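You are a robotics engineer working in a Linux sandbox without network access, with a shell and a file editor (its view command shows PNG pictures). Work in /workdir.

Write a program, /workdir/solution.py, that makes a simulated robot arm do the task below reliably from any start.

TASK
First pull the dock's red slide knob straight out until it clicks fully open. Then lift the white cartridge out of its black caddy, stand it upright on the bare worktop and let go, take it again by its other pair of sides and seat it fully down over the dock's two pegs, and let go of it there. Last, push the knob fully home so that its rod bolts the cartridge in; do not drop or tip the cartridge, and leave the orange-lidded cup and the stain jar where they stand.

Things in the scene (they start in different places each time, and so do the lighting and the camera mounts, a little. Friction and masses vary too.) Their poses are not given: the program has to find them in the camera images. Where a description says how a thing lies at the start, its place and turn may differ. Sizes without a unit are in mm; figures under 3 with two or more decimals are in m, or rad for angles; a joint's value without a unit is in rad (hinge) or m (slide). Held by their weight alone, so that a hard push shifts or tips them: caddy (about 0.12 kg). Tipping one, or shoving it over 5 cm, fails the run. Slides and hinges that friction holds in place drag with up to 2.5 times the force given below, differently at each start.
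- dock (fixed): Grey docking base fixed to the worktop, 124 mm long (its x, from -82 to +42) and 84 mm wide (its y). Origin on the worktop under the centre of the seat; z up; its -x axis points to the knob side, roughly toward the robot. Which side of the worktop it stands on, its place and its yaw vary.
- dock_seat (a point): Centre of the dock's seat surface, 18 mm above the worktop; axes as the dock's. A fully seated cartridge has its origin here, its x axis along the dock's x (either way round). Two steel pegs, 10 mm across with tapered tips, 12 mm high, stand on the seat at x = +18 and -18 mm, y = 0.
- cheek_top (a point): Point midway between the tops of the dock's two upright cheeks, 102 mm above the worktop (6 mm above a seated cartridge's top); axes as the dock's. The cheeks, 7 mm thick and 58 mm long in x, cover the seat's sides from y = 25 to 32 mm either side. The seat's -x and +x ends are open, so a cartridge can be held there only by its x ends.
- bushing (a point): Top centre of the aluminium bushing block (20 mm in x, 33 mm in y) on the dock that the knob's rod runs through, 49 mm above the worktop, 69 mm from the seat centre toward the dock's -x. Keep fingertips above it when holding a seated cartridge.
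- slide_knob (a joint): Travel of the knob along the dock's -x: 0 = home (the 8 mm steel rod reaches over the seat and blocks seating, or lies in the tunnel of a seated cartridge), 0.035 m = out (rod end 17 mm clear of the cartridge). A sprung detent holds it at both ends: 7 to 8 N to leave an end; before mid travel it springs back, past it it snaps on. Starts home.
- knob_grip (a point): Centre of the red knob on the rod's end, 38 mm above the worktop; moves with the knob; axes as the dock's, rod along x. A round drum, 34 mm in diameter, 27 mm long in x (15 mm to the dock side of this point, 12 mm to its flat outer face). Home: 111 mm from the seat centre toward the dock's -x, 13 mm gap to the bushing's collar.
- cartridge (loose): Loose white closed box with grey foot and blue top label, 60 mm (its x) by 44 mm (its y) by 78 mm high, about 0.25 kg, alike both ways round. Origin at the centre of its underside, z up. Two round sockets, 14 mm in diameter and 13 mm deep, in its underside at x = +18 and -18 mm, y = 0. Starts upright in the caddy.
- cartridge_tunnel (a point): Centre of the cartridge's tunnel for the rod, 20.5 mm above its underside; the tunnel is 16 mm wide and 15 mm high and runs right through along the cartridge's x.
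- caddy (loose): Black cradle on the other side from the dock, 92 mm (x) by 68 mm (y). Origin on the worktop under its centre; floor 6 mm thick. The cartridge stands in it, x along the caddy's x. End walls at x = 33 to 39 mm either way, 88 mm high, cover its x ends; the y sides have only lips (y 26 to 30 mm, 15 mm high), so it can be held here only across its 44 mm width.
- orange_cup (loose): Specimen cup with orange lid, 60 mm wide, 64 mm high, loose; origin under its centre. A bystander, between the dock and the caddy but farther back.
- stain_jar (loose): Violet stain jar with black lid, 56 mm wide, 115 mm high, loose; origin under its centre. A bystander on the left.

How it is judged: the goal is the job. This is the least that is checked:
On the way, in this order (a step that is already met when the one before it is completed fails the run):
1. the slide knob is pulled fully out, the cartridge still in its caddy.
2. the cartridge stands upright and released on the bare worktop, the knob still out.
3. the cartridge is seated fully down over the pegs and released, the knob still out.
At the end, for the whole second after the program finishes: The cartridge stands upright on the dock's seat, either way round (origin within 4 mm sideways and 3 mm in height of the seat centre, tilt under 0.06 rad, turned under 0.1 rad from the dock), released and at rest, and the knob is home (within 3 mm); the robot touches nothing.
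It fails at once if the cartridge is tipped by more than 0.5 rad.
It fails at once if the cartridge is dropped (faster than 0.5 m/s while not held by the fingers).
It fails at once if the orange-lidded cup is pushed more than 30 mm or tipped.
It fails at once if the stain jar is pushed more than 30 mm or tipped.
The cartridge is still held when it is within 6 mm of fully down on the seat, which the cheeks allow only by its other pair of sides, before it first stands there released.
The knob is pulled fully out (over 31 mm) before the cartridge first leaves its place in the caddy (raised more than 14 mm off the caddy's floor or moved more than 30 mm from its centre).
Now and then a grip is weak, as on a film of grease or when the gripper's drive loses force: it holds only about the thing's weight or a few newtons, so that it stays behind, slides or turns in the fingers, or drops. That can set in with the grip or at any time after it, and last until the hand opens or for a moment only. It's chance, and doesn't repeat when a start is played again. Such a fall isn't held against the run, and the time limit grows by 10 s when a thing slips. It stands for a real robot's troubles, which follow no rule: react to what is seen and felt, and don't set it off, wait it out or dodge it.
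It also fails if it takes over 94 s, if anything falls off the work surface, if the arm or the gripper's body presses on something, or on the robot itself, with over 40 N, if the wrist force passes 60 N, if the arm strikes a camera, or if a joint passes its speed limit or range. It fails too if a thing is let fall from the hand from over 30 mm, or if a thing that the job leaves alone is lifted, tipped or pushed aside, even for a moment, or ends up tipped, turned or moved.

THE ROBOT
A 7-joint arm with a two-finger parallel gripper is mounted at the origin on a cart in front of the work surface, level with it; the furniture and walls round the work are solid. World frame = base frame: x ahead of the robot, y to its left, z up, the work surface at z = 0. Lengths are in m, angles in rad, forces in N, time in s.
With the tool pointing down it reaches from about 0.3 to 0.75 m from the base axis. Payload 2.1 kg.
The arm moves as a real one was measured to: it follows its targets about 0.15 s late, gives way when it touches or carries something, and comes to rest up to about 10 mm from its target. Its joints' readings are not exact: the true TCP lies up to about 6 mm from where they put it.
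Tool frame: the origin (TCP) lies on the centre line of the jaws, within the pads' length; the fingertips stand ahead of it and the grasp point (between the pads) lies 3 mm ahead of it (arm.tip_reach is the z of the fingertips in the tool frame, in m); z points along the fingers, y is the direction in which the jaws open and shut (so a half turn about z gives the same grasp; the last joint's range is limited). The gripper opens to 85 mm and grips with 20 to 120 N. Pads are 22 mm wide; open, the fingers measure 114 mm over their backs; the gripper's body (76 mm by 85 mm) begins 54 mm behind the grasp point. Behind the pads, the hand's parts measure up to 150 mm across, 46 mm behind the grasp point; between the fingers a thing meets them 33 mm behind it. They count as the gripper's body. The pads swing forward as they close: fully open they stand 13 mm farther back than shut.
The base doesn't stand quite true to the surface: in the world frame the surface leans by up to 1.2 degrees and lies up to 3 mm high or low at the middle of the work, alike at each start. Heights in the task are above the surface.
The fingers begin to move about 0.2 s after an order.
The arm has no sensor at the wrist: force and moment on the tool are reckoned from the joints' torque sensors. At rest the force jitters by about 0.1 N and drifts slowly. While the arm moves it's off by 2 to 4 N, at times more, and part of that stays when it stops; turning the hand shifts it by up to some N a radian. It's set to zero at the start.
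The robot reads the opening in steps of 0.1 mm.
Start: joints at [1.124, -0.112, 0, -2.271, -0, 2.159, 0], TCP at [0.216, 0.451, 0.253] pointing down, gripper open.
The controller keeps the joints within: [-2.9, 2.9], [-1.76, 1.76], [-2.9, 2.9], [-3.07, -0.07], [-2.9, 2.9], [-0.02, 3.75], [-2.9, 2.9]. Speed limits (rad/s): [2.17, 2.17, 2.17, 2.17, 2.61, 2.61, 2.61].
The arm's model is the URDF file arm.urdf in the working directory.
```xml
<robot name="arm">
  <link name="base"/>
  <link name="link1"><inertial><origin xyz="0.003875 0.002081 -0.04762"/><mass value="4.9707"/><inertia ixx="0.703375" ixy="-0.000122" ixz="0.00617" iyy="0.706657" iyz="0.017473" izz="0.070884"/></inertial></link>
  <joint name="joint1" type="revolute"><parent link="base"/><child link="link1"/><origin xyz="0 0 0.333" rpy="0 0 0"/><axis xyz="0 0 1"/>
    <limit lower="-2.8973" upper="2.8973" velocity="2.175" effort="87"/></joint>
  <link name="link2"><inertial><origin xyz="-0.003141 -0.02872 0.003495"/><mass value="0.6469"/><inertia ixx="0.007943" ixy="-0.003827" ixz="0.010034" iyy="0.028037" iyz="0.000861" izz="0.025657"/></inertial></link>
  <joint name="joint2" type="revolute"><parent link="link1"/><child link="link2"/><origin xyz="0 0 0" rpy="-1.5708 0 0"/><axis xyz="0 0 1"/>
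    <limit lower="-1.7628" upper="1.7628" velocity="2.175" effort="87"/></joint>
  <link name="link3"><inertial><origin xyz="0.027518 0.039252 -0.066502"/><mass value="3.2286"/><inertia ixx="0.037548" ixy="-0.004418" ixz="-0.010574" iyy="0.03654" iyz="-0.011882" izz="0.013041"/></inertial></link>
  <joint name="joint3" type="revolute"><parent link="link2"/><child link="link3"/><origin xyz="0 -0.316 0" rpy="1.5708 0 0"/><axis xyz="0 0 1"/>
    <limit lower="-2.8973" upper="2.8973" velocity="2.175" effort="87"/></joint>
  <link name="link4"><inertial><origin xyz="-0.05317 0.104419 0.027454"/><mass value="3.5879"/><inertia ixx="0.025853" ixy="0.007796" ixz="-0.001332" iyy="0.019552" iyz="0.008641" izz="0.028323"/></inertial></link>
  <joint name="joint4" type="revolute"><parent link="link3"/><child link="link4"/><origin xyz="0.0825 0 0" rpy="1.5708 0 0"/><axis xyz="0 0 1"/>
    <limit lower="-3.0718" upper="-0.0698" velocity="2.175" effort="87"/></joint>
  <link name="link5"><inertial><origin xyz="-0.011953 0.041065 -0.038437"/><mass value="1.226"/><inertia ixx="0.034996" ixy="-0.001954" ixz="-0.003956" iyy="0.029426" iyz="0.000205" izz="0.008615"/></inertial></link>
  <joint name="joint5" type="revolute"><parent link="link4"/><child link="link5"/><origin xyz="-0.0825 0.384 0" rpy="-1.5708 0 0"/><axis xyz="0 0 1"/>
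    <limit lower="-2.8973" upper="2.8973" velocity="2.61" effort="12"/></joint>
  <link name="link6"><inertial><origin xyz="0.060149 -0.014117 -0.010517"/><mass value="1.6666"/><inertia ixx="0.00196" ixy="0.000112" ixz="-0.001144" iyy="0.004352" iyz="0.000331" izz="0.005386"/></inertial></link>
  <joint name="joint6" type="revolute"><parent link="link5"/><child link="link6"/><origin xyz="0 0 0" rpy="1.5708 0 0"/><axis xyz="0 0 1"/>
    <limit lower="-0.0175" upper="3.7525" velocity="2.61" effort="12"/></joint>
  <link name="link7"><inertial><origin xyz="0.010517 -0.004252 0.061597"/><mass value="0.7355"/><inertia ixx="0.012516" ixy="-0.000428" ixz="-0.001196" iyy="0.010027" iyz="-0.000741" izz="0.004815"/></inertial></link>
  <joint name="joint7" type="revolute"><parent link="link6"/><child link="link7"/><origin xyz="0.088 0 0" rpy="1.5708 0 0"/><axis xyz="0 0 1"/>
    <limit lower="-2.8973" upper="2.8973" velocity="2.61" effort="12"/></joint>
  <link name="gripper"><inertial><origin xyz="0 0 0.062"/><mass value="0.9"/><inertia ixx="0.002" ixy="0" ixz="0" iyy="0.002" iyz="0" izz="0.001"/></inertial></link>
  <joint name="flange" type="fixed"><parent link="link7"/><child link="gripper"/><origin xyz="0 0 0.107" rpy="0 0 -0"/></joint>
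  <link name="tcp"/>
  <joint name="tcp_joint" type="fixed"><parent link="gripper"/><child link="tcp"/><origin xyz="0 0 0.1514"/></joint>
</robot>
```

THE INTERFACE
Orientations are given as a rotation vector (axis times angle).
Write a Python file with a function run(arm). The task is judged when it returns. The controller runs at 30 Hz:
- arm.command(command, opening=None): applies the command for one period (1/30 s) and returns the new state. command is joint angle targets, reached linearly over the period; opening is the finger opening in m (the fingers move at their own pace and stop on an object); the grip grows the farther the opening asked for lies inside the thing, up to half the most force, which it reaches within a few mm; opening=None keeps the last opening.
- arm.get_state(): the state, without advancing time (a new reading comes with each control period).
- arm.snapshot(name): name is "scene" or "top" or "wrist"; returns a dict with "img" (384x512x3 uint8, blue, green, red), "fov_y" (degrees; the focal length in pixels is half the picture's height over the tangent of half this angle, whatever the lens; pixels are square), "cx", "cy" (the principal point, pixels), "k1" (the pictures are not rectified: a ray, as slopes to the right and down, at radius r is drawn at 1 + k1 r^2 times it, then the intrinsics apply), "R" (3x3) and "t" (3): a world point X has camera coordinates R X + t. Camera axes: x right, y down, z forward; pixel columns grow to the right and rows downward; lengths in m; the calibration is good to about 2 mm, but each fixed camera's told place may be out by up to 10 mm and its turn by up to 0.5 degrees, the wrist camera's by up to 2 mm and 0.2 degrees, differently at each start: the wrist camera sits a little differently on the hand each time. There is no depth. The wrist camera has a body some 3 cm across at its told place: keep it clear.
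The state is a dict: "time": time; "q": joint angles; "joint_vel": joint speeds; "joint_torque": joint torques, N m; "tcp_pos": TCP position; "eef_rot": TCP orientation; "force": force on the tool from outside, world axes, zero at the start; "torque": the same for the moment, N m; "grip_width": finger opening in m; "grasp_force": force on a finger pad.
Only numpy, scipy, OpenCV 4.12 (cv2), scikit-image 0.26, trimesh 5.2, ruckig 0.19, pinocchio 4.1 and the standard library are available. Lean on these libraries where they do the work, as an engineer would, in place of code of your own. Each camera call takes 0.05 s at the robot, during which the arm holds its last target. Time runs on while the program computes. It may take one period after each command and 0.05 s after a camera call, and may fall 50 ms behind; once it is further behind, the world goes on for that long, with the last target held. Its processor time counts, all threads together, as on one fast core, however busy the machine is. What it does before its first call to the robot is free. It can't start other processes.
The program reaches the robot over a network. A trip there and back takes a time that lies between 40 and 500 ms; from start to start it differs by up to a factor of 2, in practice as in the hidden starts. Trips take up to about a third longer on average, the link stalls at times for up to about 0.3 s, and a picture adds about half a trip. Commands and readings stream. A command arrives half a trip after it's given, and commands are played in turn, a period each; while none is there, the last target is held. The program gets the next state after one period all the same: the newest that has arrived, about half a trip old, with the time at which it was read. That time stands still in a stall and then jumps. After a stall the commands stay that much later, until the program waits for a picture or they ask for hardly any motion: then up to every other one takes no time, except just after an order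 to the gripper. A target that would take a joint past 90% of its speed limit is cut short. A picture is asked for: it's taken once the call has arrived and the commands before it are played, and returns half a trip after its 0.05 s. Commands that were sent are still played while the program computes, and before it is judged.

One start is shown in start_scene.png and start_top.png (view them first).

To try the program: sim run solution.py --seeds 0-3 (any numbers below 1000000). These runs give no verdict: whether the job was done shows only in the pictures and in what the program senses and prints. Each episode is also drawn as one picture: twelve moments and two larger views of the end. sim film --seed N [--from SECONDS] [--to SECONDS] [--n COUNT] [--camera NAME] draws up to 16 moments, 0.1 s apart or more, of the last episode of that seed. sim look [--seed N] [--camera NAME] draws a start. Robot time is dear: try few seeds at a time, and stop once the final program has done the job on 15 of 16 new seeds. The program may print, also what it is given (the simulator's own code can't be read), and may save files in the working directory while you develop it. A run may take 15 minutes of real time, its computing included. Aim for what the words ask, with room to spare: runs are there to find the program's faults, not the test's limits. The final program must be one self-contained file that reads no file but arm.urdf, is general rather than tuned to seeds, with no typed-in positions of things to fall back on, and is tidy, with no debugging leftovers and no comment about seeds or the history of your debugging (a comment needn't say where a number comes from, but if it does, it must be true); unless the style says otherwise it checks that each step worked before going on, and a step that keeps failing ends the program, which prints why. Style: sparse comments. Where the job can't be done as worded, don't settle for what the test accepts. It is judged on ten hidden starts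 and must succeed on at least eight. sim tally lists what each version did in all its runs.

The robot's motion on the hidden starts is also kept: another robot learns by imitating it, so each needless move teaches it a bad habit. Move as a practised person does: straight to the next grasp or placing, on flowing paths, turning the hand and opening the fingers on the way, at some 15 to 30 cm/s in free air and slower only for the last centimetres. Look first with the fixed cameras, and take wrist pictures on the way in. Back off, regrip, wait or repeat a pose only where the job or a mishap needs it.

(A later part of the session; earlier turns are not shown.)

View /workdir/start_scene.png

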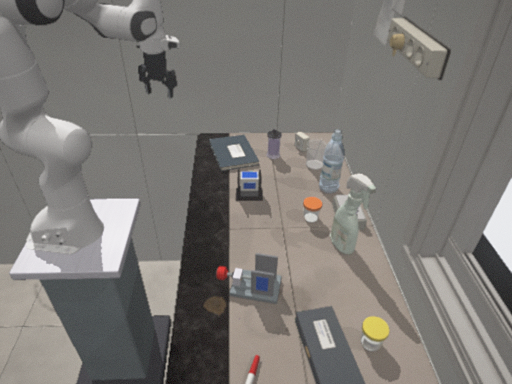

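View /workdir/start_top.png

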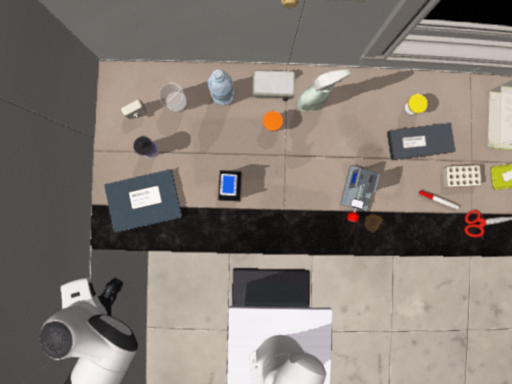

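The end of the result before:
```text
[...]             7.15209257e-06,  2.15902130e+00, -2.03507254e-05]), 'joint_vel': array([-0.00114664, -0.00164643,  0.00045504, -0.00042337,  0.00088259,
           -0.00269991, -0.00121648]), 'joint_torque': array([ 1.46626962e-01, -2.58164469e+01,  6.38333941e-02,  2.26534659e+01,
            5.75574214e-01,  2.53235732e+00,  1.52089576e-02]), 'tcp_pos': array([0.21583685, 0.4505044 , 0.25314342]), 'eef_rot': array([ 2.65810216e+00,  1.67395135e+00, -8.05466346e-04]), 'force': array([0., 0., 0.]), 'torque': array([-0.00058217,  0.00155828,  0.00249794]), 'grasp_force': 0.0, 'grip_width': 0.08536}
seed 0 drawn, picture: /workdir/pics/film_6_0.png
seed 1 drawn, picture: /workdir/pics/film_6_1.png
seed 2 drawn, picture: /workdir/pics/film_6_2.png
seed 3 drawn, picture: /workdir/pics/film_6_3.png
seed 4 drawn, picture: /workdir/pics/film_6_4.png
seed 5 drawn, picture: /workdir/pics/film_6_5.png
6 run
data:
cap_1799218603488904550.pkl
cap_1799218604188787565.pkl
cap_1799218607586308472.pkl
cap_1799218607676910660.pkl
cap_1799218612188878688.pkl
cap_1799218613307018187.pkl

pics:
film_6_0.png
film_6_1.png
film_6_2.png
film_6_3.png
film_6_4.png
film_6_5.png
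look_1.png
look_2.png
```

```bash
cd /workdir; cat > dev/v.py <<'E'
import pickle,glob,cv2,numpy as np
D=[pickle.load(open(f,'rb')) for f in sorted(glob.glob('data/cap_*'))]
T=[cv2.resize(d['top']['img'][50:270,90:430],None,fx=2.4,fy=2.4,interpolation=cv2.INTER_CUBIC) for d in D]
cv2.imwrite('pics/a.png',np.vstack([np.hstack(T[i:i+2]) for i in (0,2,4)]))
T=[cv2.resize(d['scene']['img'][110:350,170:400],None,fx=2.6,fy=2.6,interpolation=cv2.INTER_CUBIC) for d in D]
cv2.imwrite('pics/b.png',np.vstack([np.hstack(T[i:i+3]) for i in (0,3)]))
from scipy.spatial.transform import Rotation as Ro
d=D[0];s=d['s'];Rt=Ro.from_rotvec(s['eef_rot']).as_matrix();w=d['wrist']
print(Rt.T@w['R'].T, Rt.T@(-w['R'].T@w['t']-s['tcp_pos']))
for n in('top','scene'):print(-d[n]['R'].T@d[n]['t'])
E
python dev/v.py
```

View /workdir/pics/a.png

View /workdir/pics/b.png

View /workdir/pics/film_6_0.png

```text
[[-1.21167640e-03  9.53616678e-01  3.01021200e-01]
 [-9.99999103e-01 -9.83702344e-04 -9.08907254e-04]
 [-5.70633856e-04 -3.01022032e-01  9.53617015e-01]] [-0.07733775 -0.01799883 -0.12060947]
[0.46108355 0.10415028 1.39577633]
[ 0.49242475 -0.84956842  0.84263976]
```

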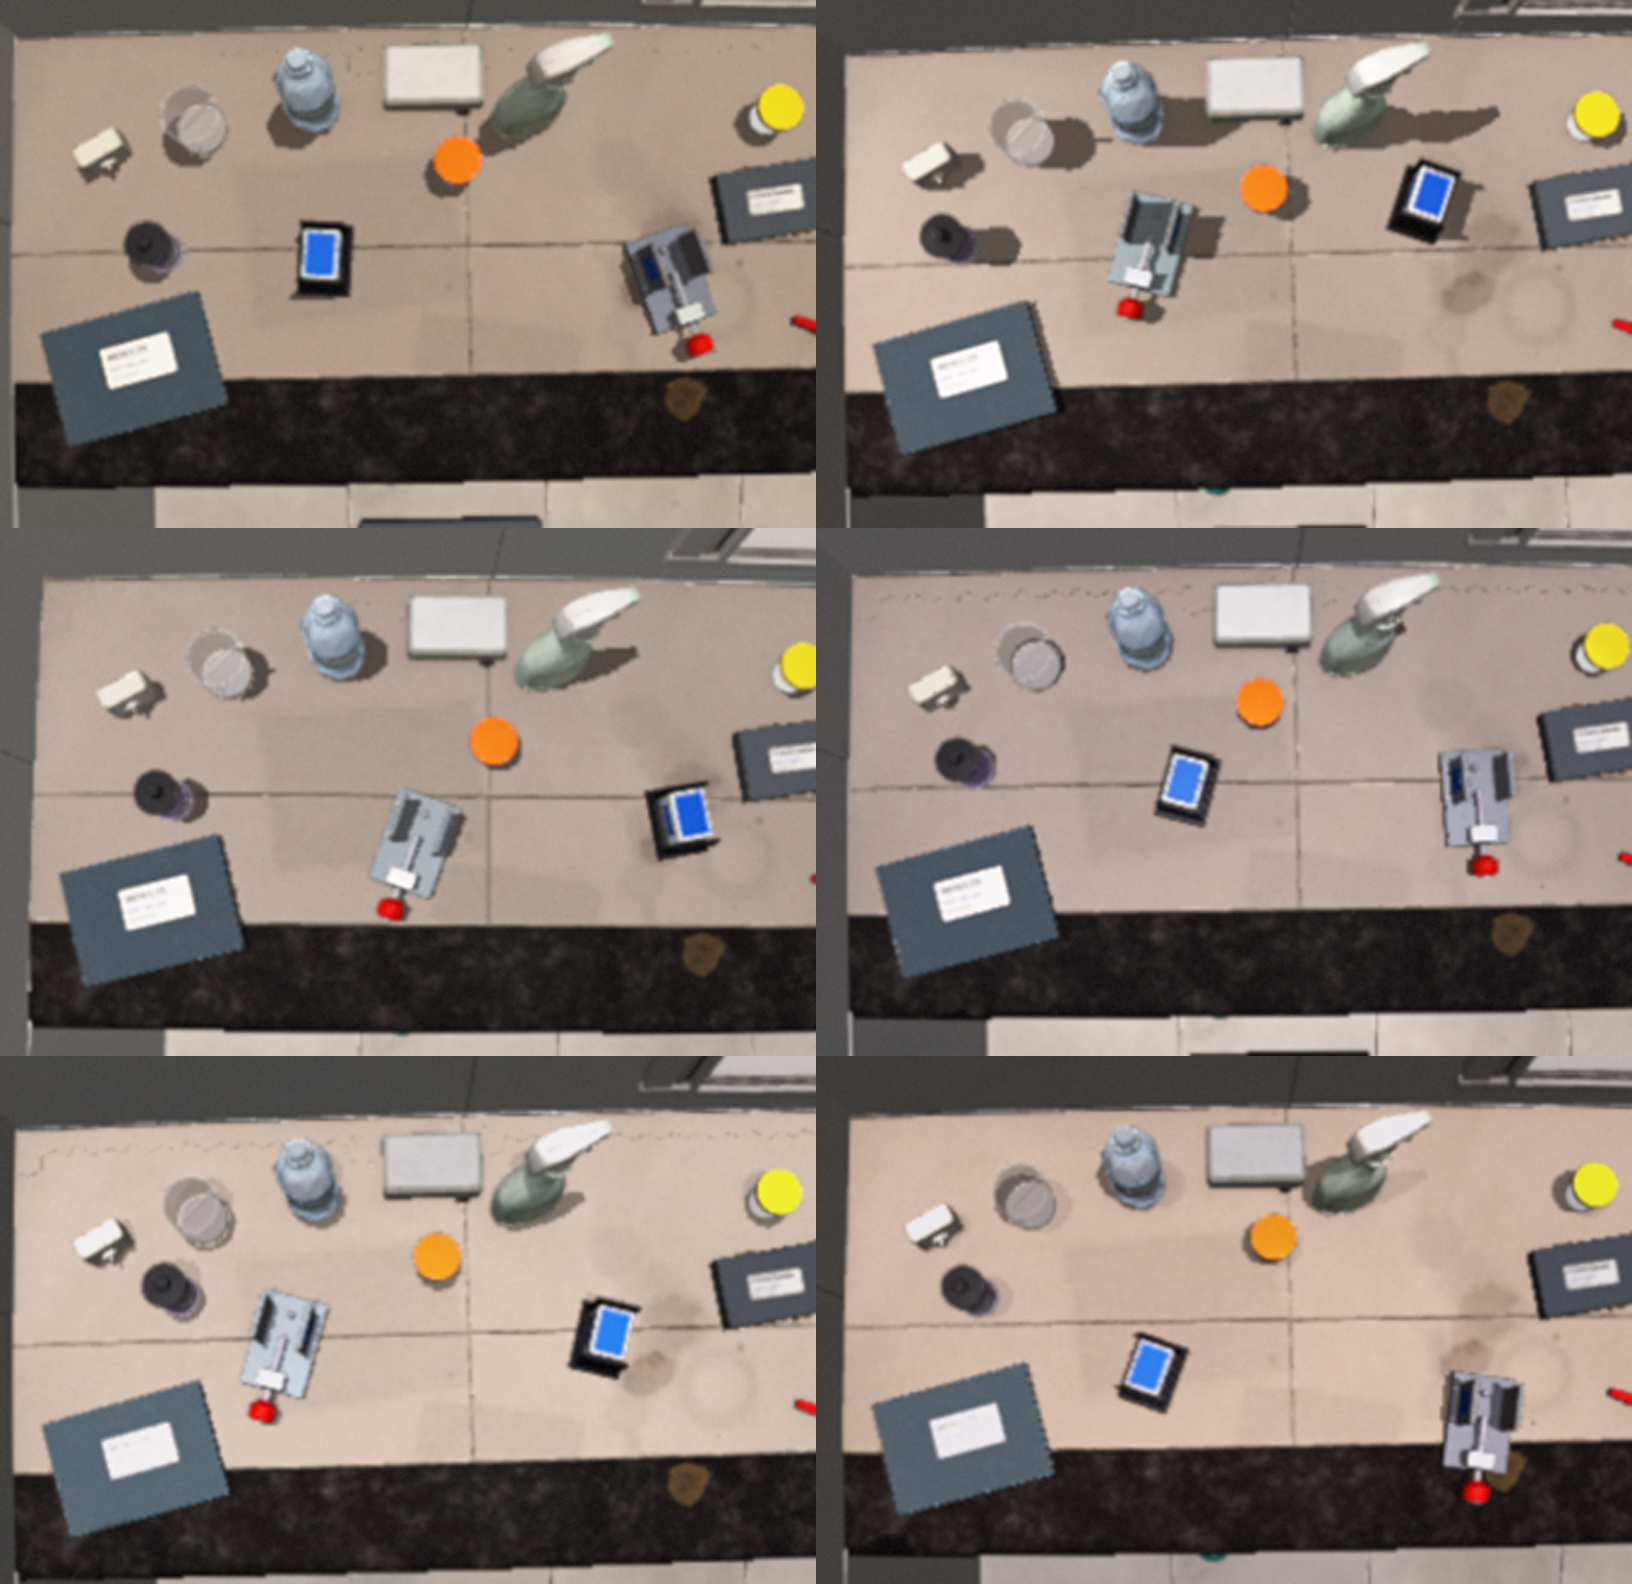

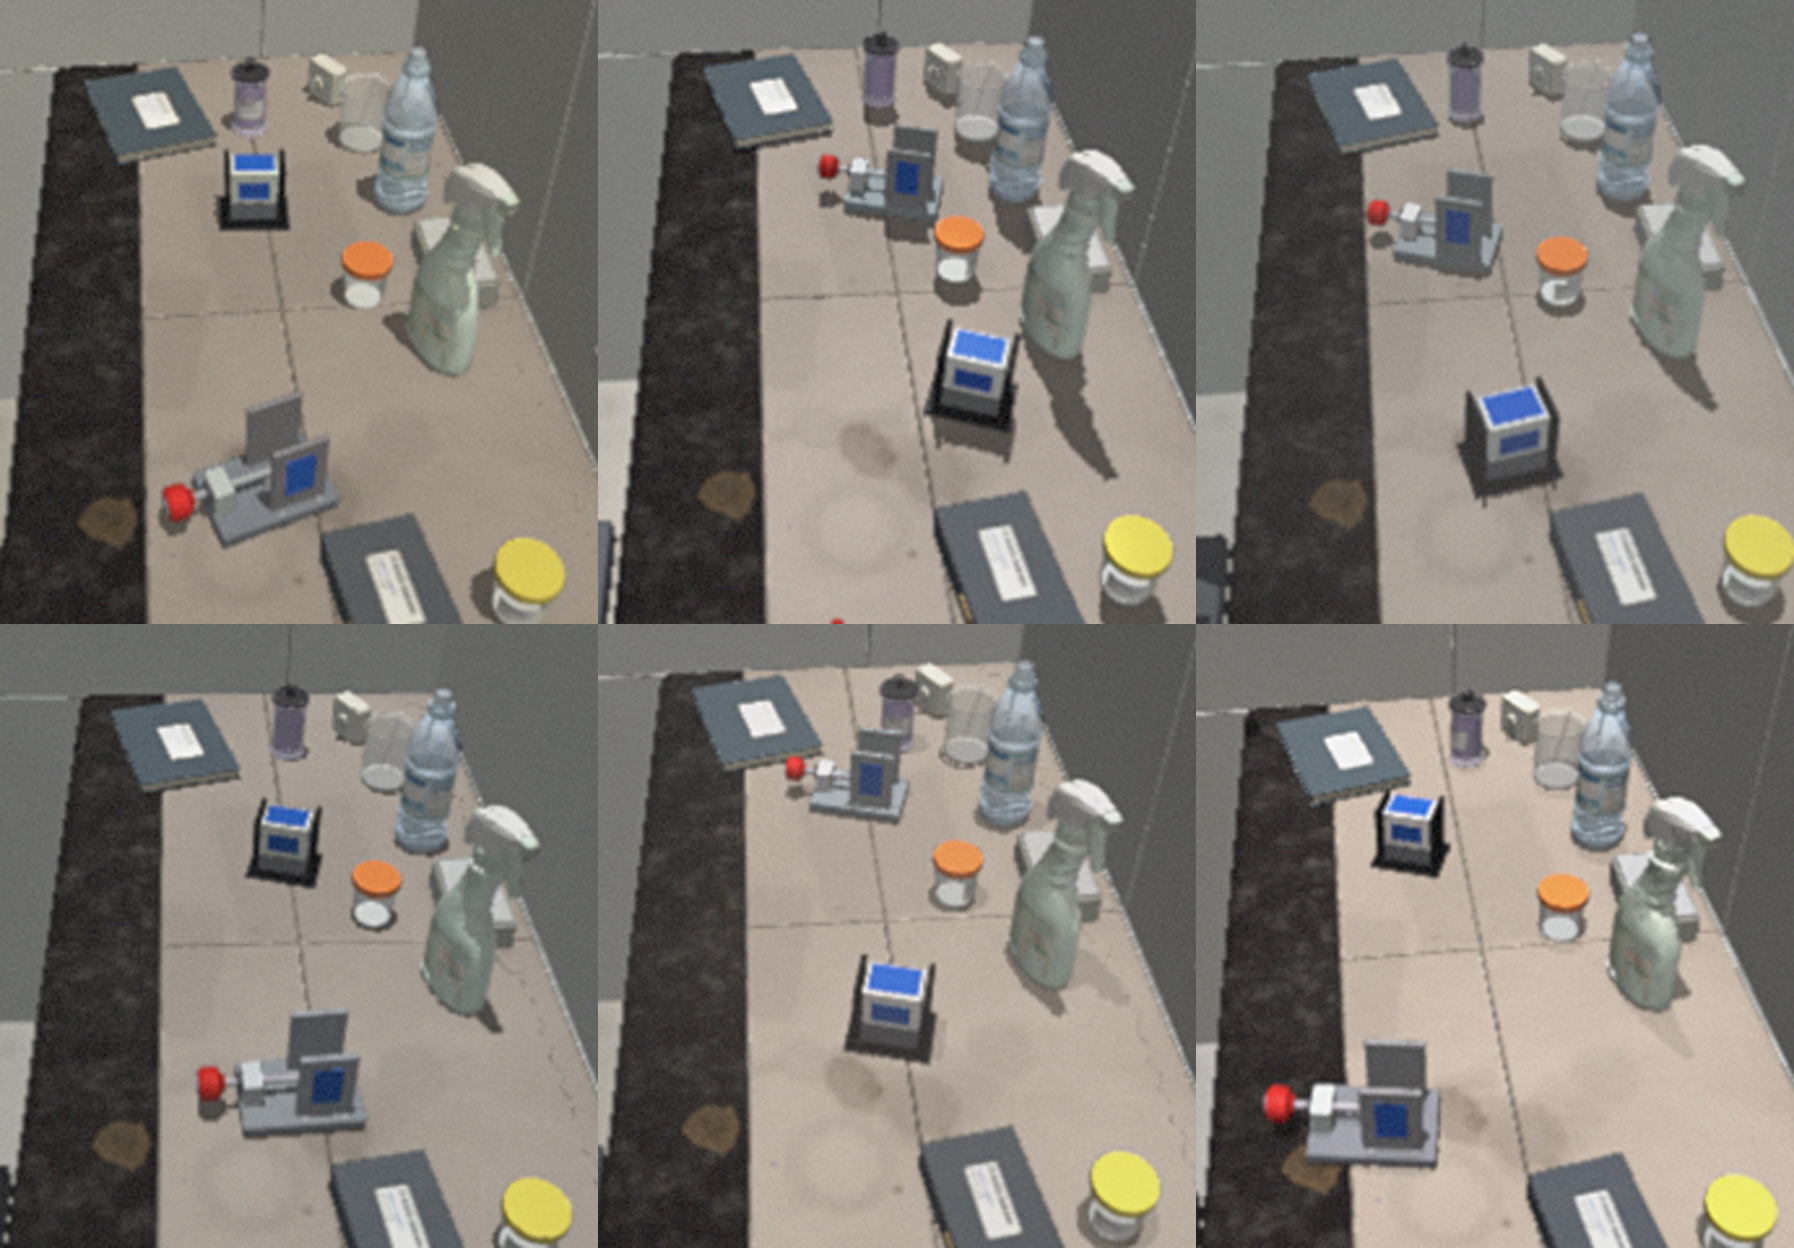

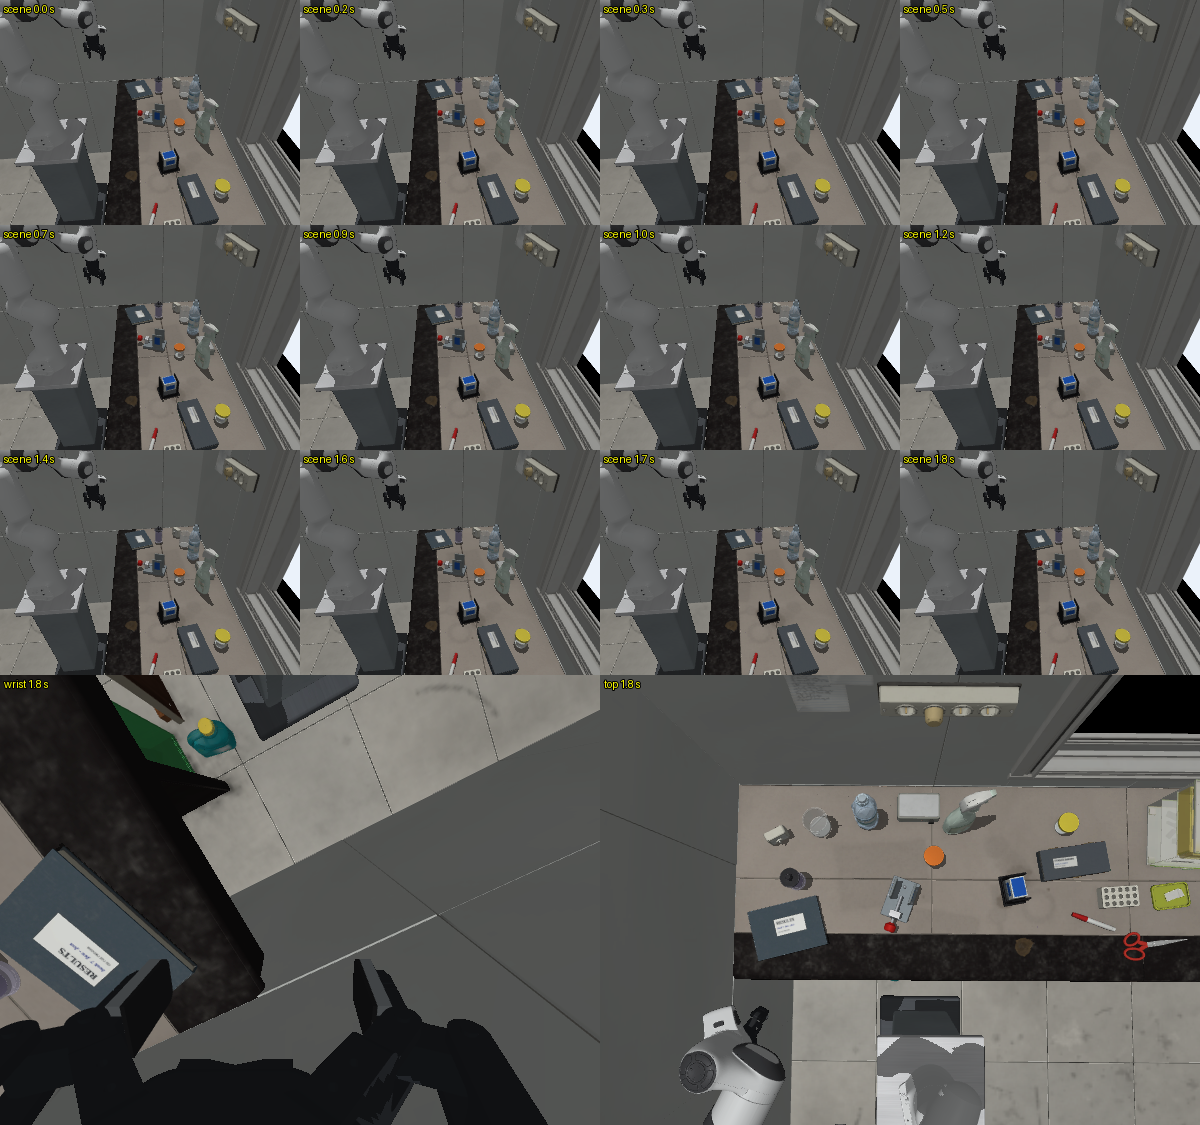

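```bash
cd /workdir; cat > dev/explore.py <<'E'
import pickle, time, numpy as np, cv2, pinocchio as pin
from scipy.spatial.transform import Rotation as Ro
M=pin.buildModelFromUrdf('arm.urdf');Dt=M.createData();F=M.getFrameId('tcp')
def ik(p,R,q):
    q=q.copy()
    for i in range(8):
        J=pin.computeFrameJacobian(M,Dt,q,F,pin.LOCAL_WORLD_ALIGNED);pin.framesForwardKinematics(M,Dt,q);T=Dt.oMf[F]
        e=np.r_[p-T.translation,pin.log3(R@T.rotation.T),-q[2]]
        q+=np.linalg.solve(np.vstack([J,np.eye(7)[2]]),e)
        if abs(e).max()<1e-6:break
    return q
def down(y): return Ro.from_euler('z',y).as_matrix()@np.diag([1,-1,-1.])
def back(c,uv,z):
    f=192/np.tan(np.radians(c['fov_y']/2));d=(np.array(uv)-[c['cx'],c['cy']])/f;u=d.copy()
    for i in range(6):u=d/(1+c['k1']*u@u)
    r=c['R'].T@np.r_[u,1];o=-c['R'].T@c['t'];return o+r*(z-o[2])/r[2]
def run(arm):
    s=arm.get_state();log=[];pics=[]
    def snap(n):
        c=arm.snapshot(n);c['name']=n;c['state']=arm.get_state();pics.append(c);return c
    top=snap('top');snap('scene');snap('wrist')
    h=cv2.cvtColor(top['img'],cv2.COLOR_BGR2HSV)
    def blobs(m,z):
        n,l,st,c=cv2.connectedComponentsWithStats(m.astype(np.uint8));return [(st[i,4],back(top,c[i],z)) for i in range(1,n)]
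    K=[p for a,p in blobs(((h[...,0]<6)|(h[...,0]>172))&(h[...,1]>150)&(h[...,2]>80),.04) if a>40 and abs(p[1])<.33][0]
    C=max(blobs((abs(h[...,0]-110.)<10)&(h[...,1]>150)&(h[...,2]>130),.084),key=lambda b:b[0])[1]
    print(K,C)
    cur=[s['tcp_pos'].copy(),1.124,s['q'].copy()]
    def go(p,y,T,hold=15,op=None):
        p0,y0,q=cur;n=int(T*30)
        for i in range(1,n+hold+1):
            u=min(1,i/n);u=u**3*(10-15*u+6*u*u)
            q=ik(p0+(p-p0)*u,down(y0+(y-y0)*u),q);st=arm.command(q,op);log.append((q,st))
        cur[:]=[p,y,q]
    A=lambda *a:np.array(a)
    z=A(0,0,1.);Kz=K*A(1,1,0);Cz=C*A(1,1,0)
    go(Kz+A(0.02,0,.2),0,2.5,0);snap('wrist');go(cur[0],0,.5,0);snap('wrist')
    go(Kz+A(0.02,0,.14),0,.8);snap('wrist')
    go(Kz+A(0,0,.09),0,.8,op=.06);snap('wrist')
    for d in (A(.002,0,0),A(.004,0,0),A(-.006,0,0),A(0,.004,0),A(0,-.008,0),A(0,0,.005)):
        go(cur[0]+d,0,.3,10)
    go(Kz+A(0,0,.2),0,.8,0,op=.085)
    sg=-1 if K[1]>0 else 1
    go(Kz+A(.11,0,.2),-1.57,1.5);snap('wrist')
    go(Kz+A(.11,0,.15),-1.57,.7);snap('wrist')
    go(Kz+A(.11,0,.2),-1.57,.7,0)
    go(Cz+A(0,0,.2),0,1.8);snap('wrist')
    go(Cz+A(0,0,.135),0,.8);snap('wrist');snap('top');snap('scene')
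    pickle.dump((log,pics),open('/workdir/data/ex_%d.pkl'%time.time_ns(),'wb'))
E
sim run dev/explore.py --seeds 0-1
cat > dev/v2.py <<'E'
import pickle,glob,cv2,numpy as np
for k,f in enumerate(sorted(glob.glob('data/ex_*'))):
    log,pics=pickle.load(open(f,'rb'))
    W=[cv2.resize(p['img'],None,fx=1.5,fy=1.5,interpolation=cv2.INTER_CUBIC) for p in pics if p['name']=='wrist'][1:]
    W=[W[i] for i in (0,2,3,4,5,7)]
    cv2.imwrite('pics/w%d.png'%k,np.vstack([np.hstack(W[i:i+2]) for i in (0,2,4)]))
E
python dev/v2.py
```

View /workdir/pics/w0.png

View /workdir/pics/w1.png

```text
seed 0: ran (21.1 s, 0.28 s of it while the program computed)
  peaks (forces smoothed over 0.04 s; joint_speed as a share of its limit): {'wrist_N': 2.59, 'joint_speed': 0.85}
  printed:
    [0.47944245 0.12480561 0.04      ] [ 0.59495124 -0.24589732  0.084     ]
seed 1: ran (21.32 s, 0.08 s of it while the program computed)
  peaks (forces smoothed over 0.04 s; joint_speed as a share of its limit): {'wrist_N': 1.99, 'joint_speed': 0.76}
  printed:
    [ 0.47979717 -0.27650427  0.04      ] [0.59787829 0.19571565 0.084     ]
seed 0 drawn, picture: /workdir/pics/film_8_0.png
seed 1 drawn, picture: /workdir/pics/film_8_1.png
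2 run
```

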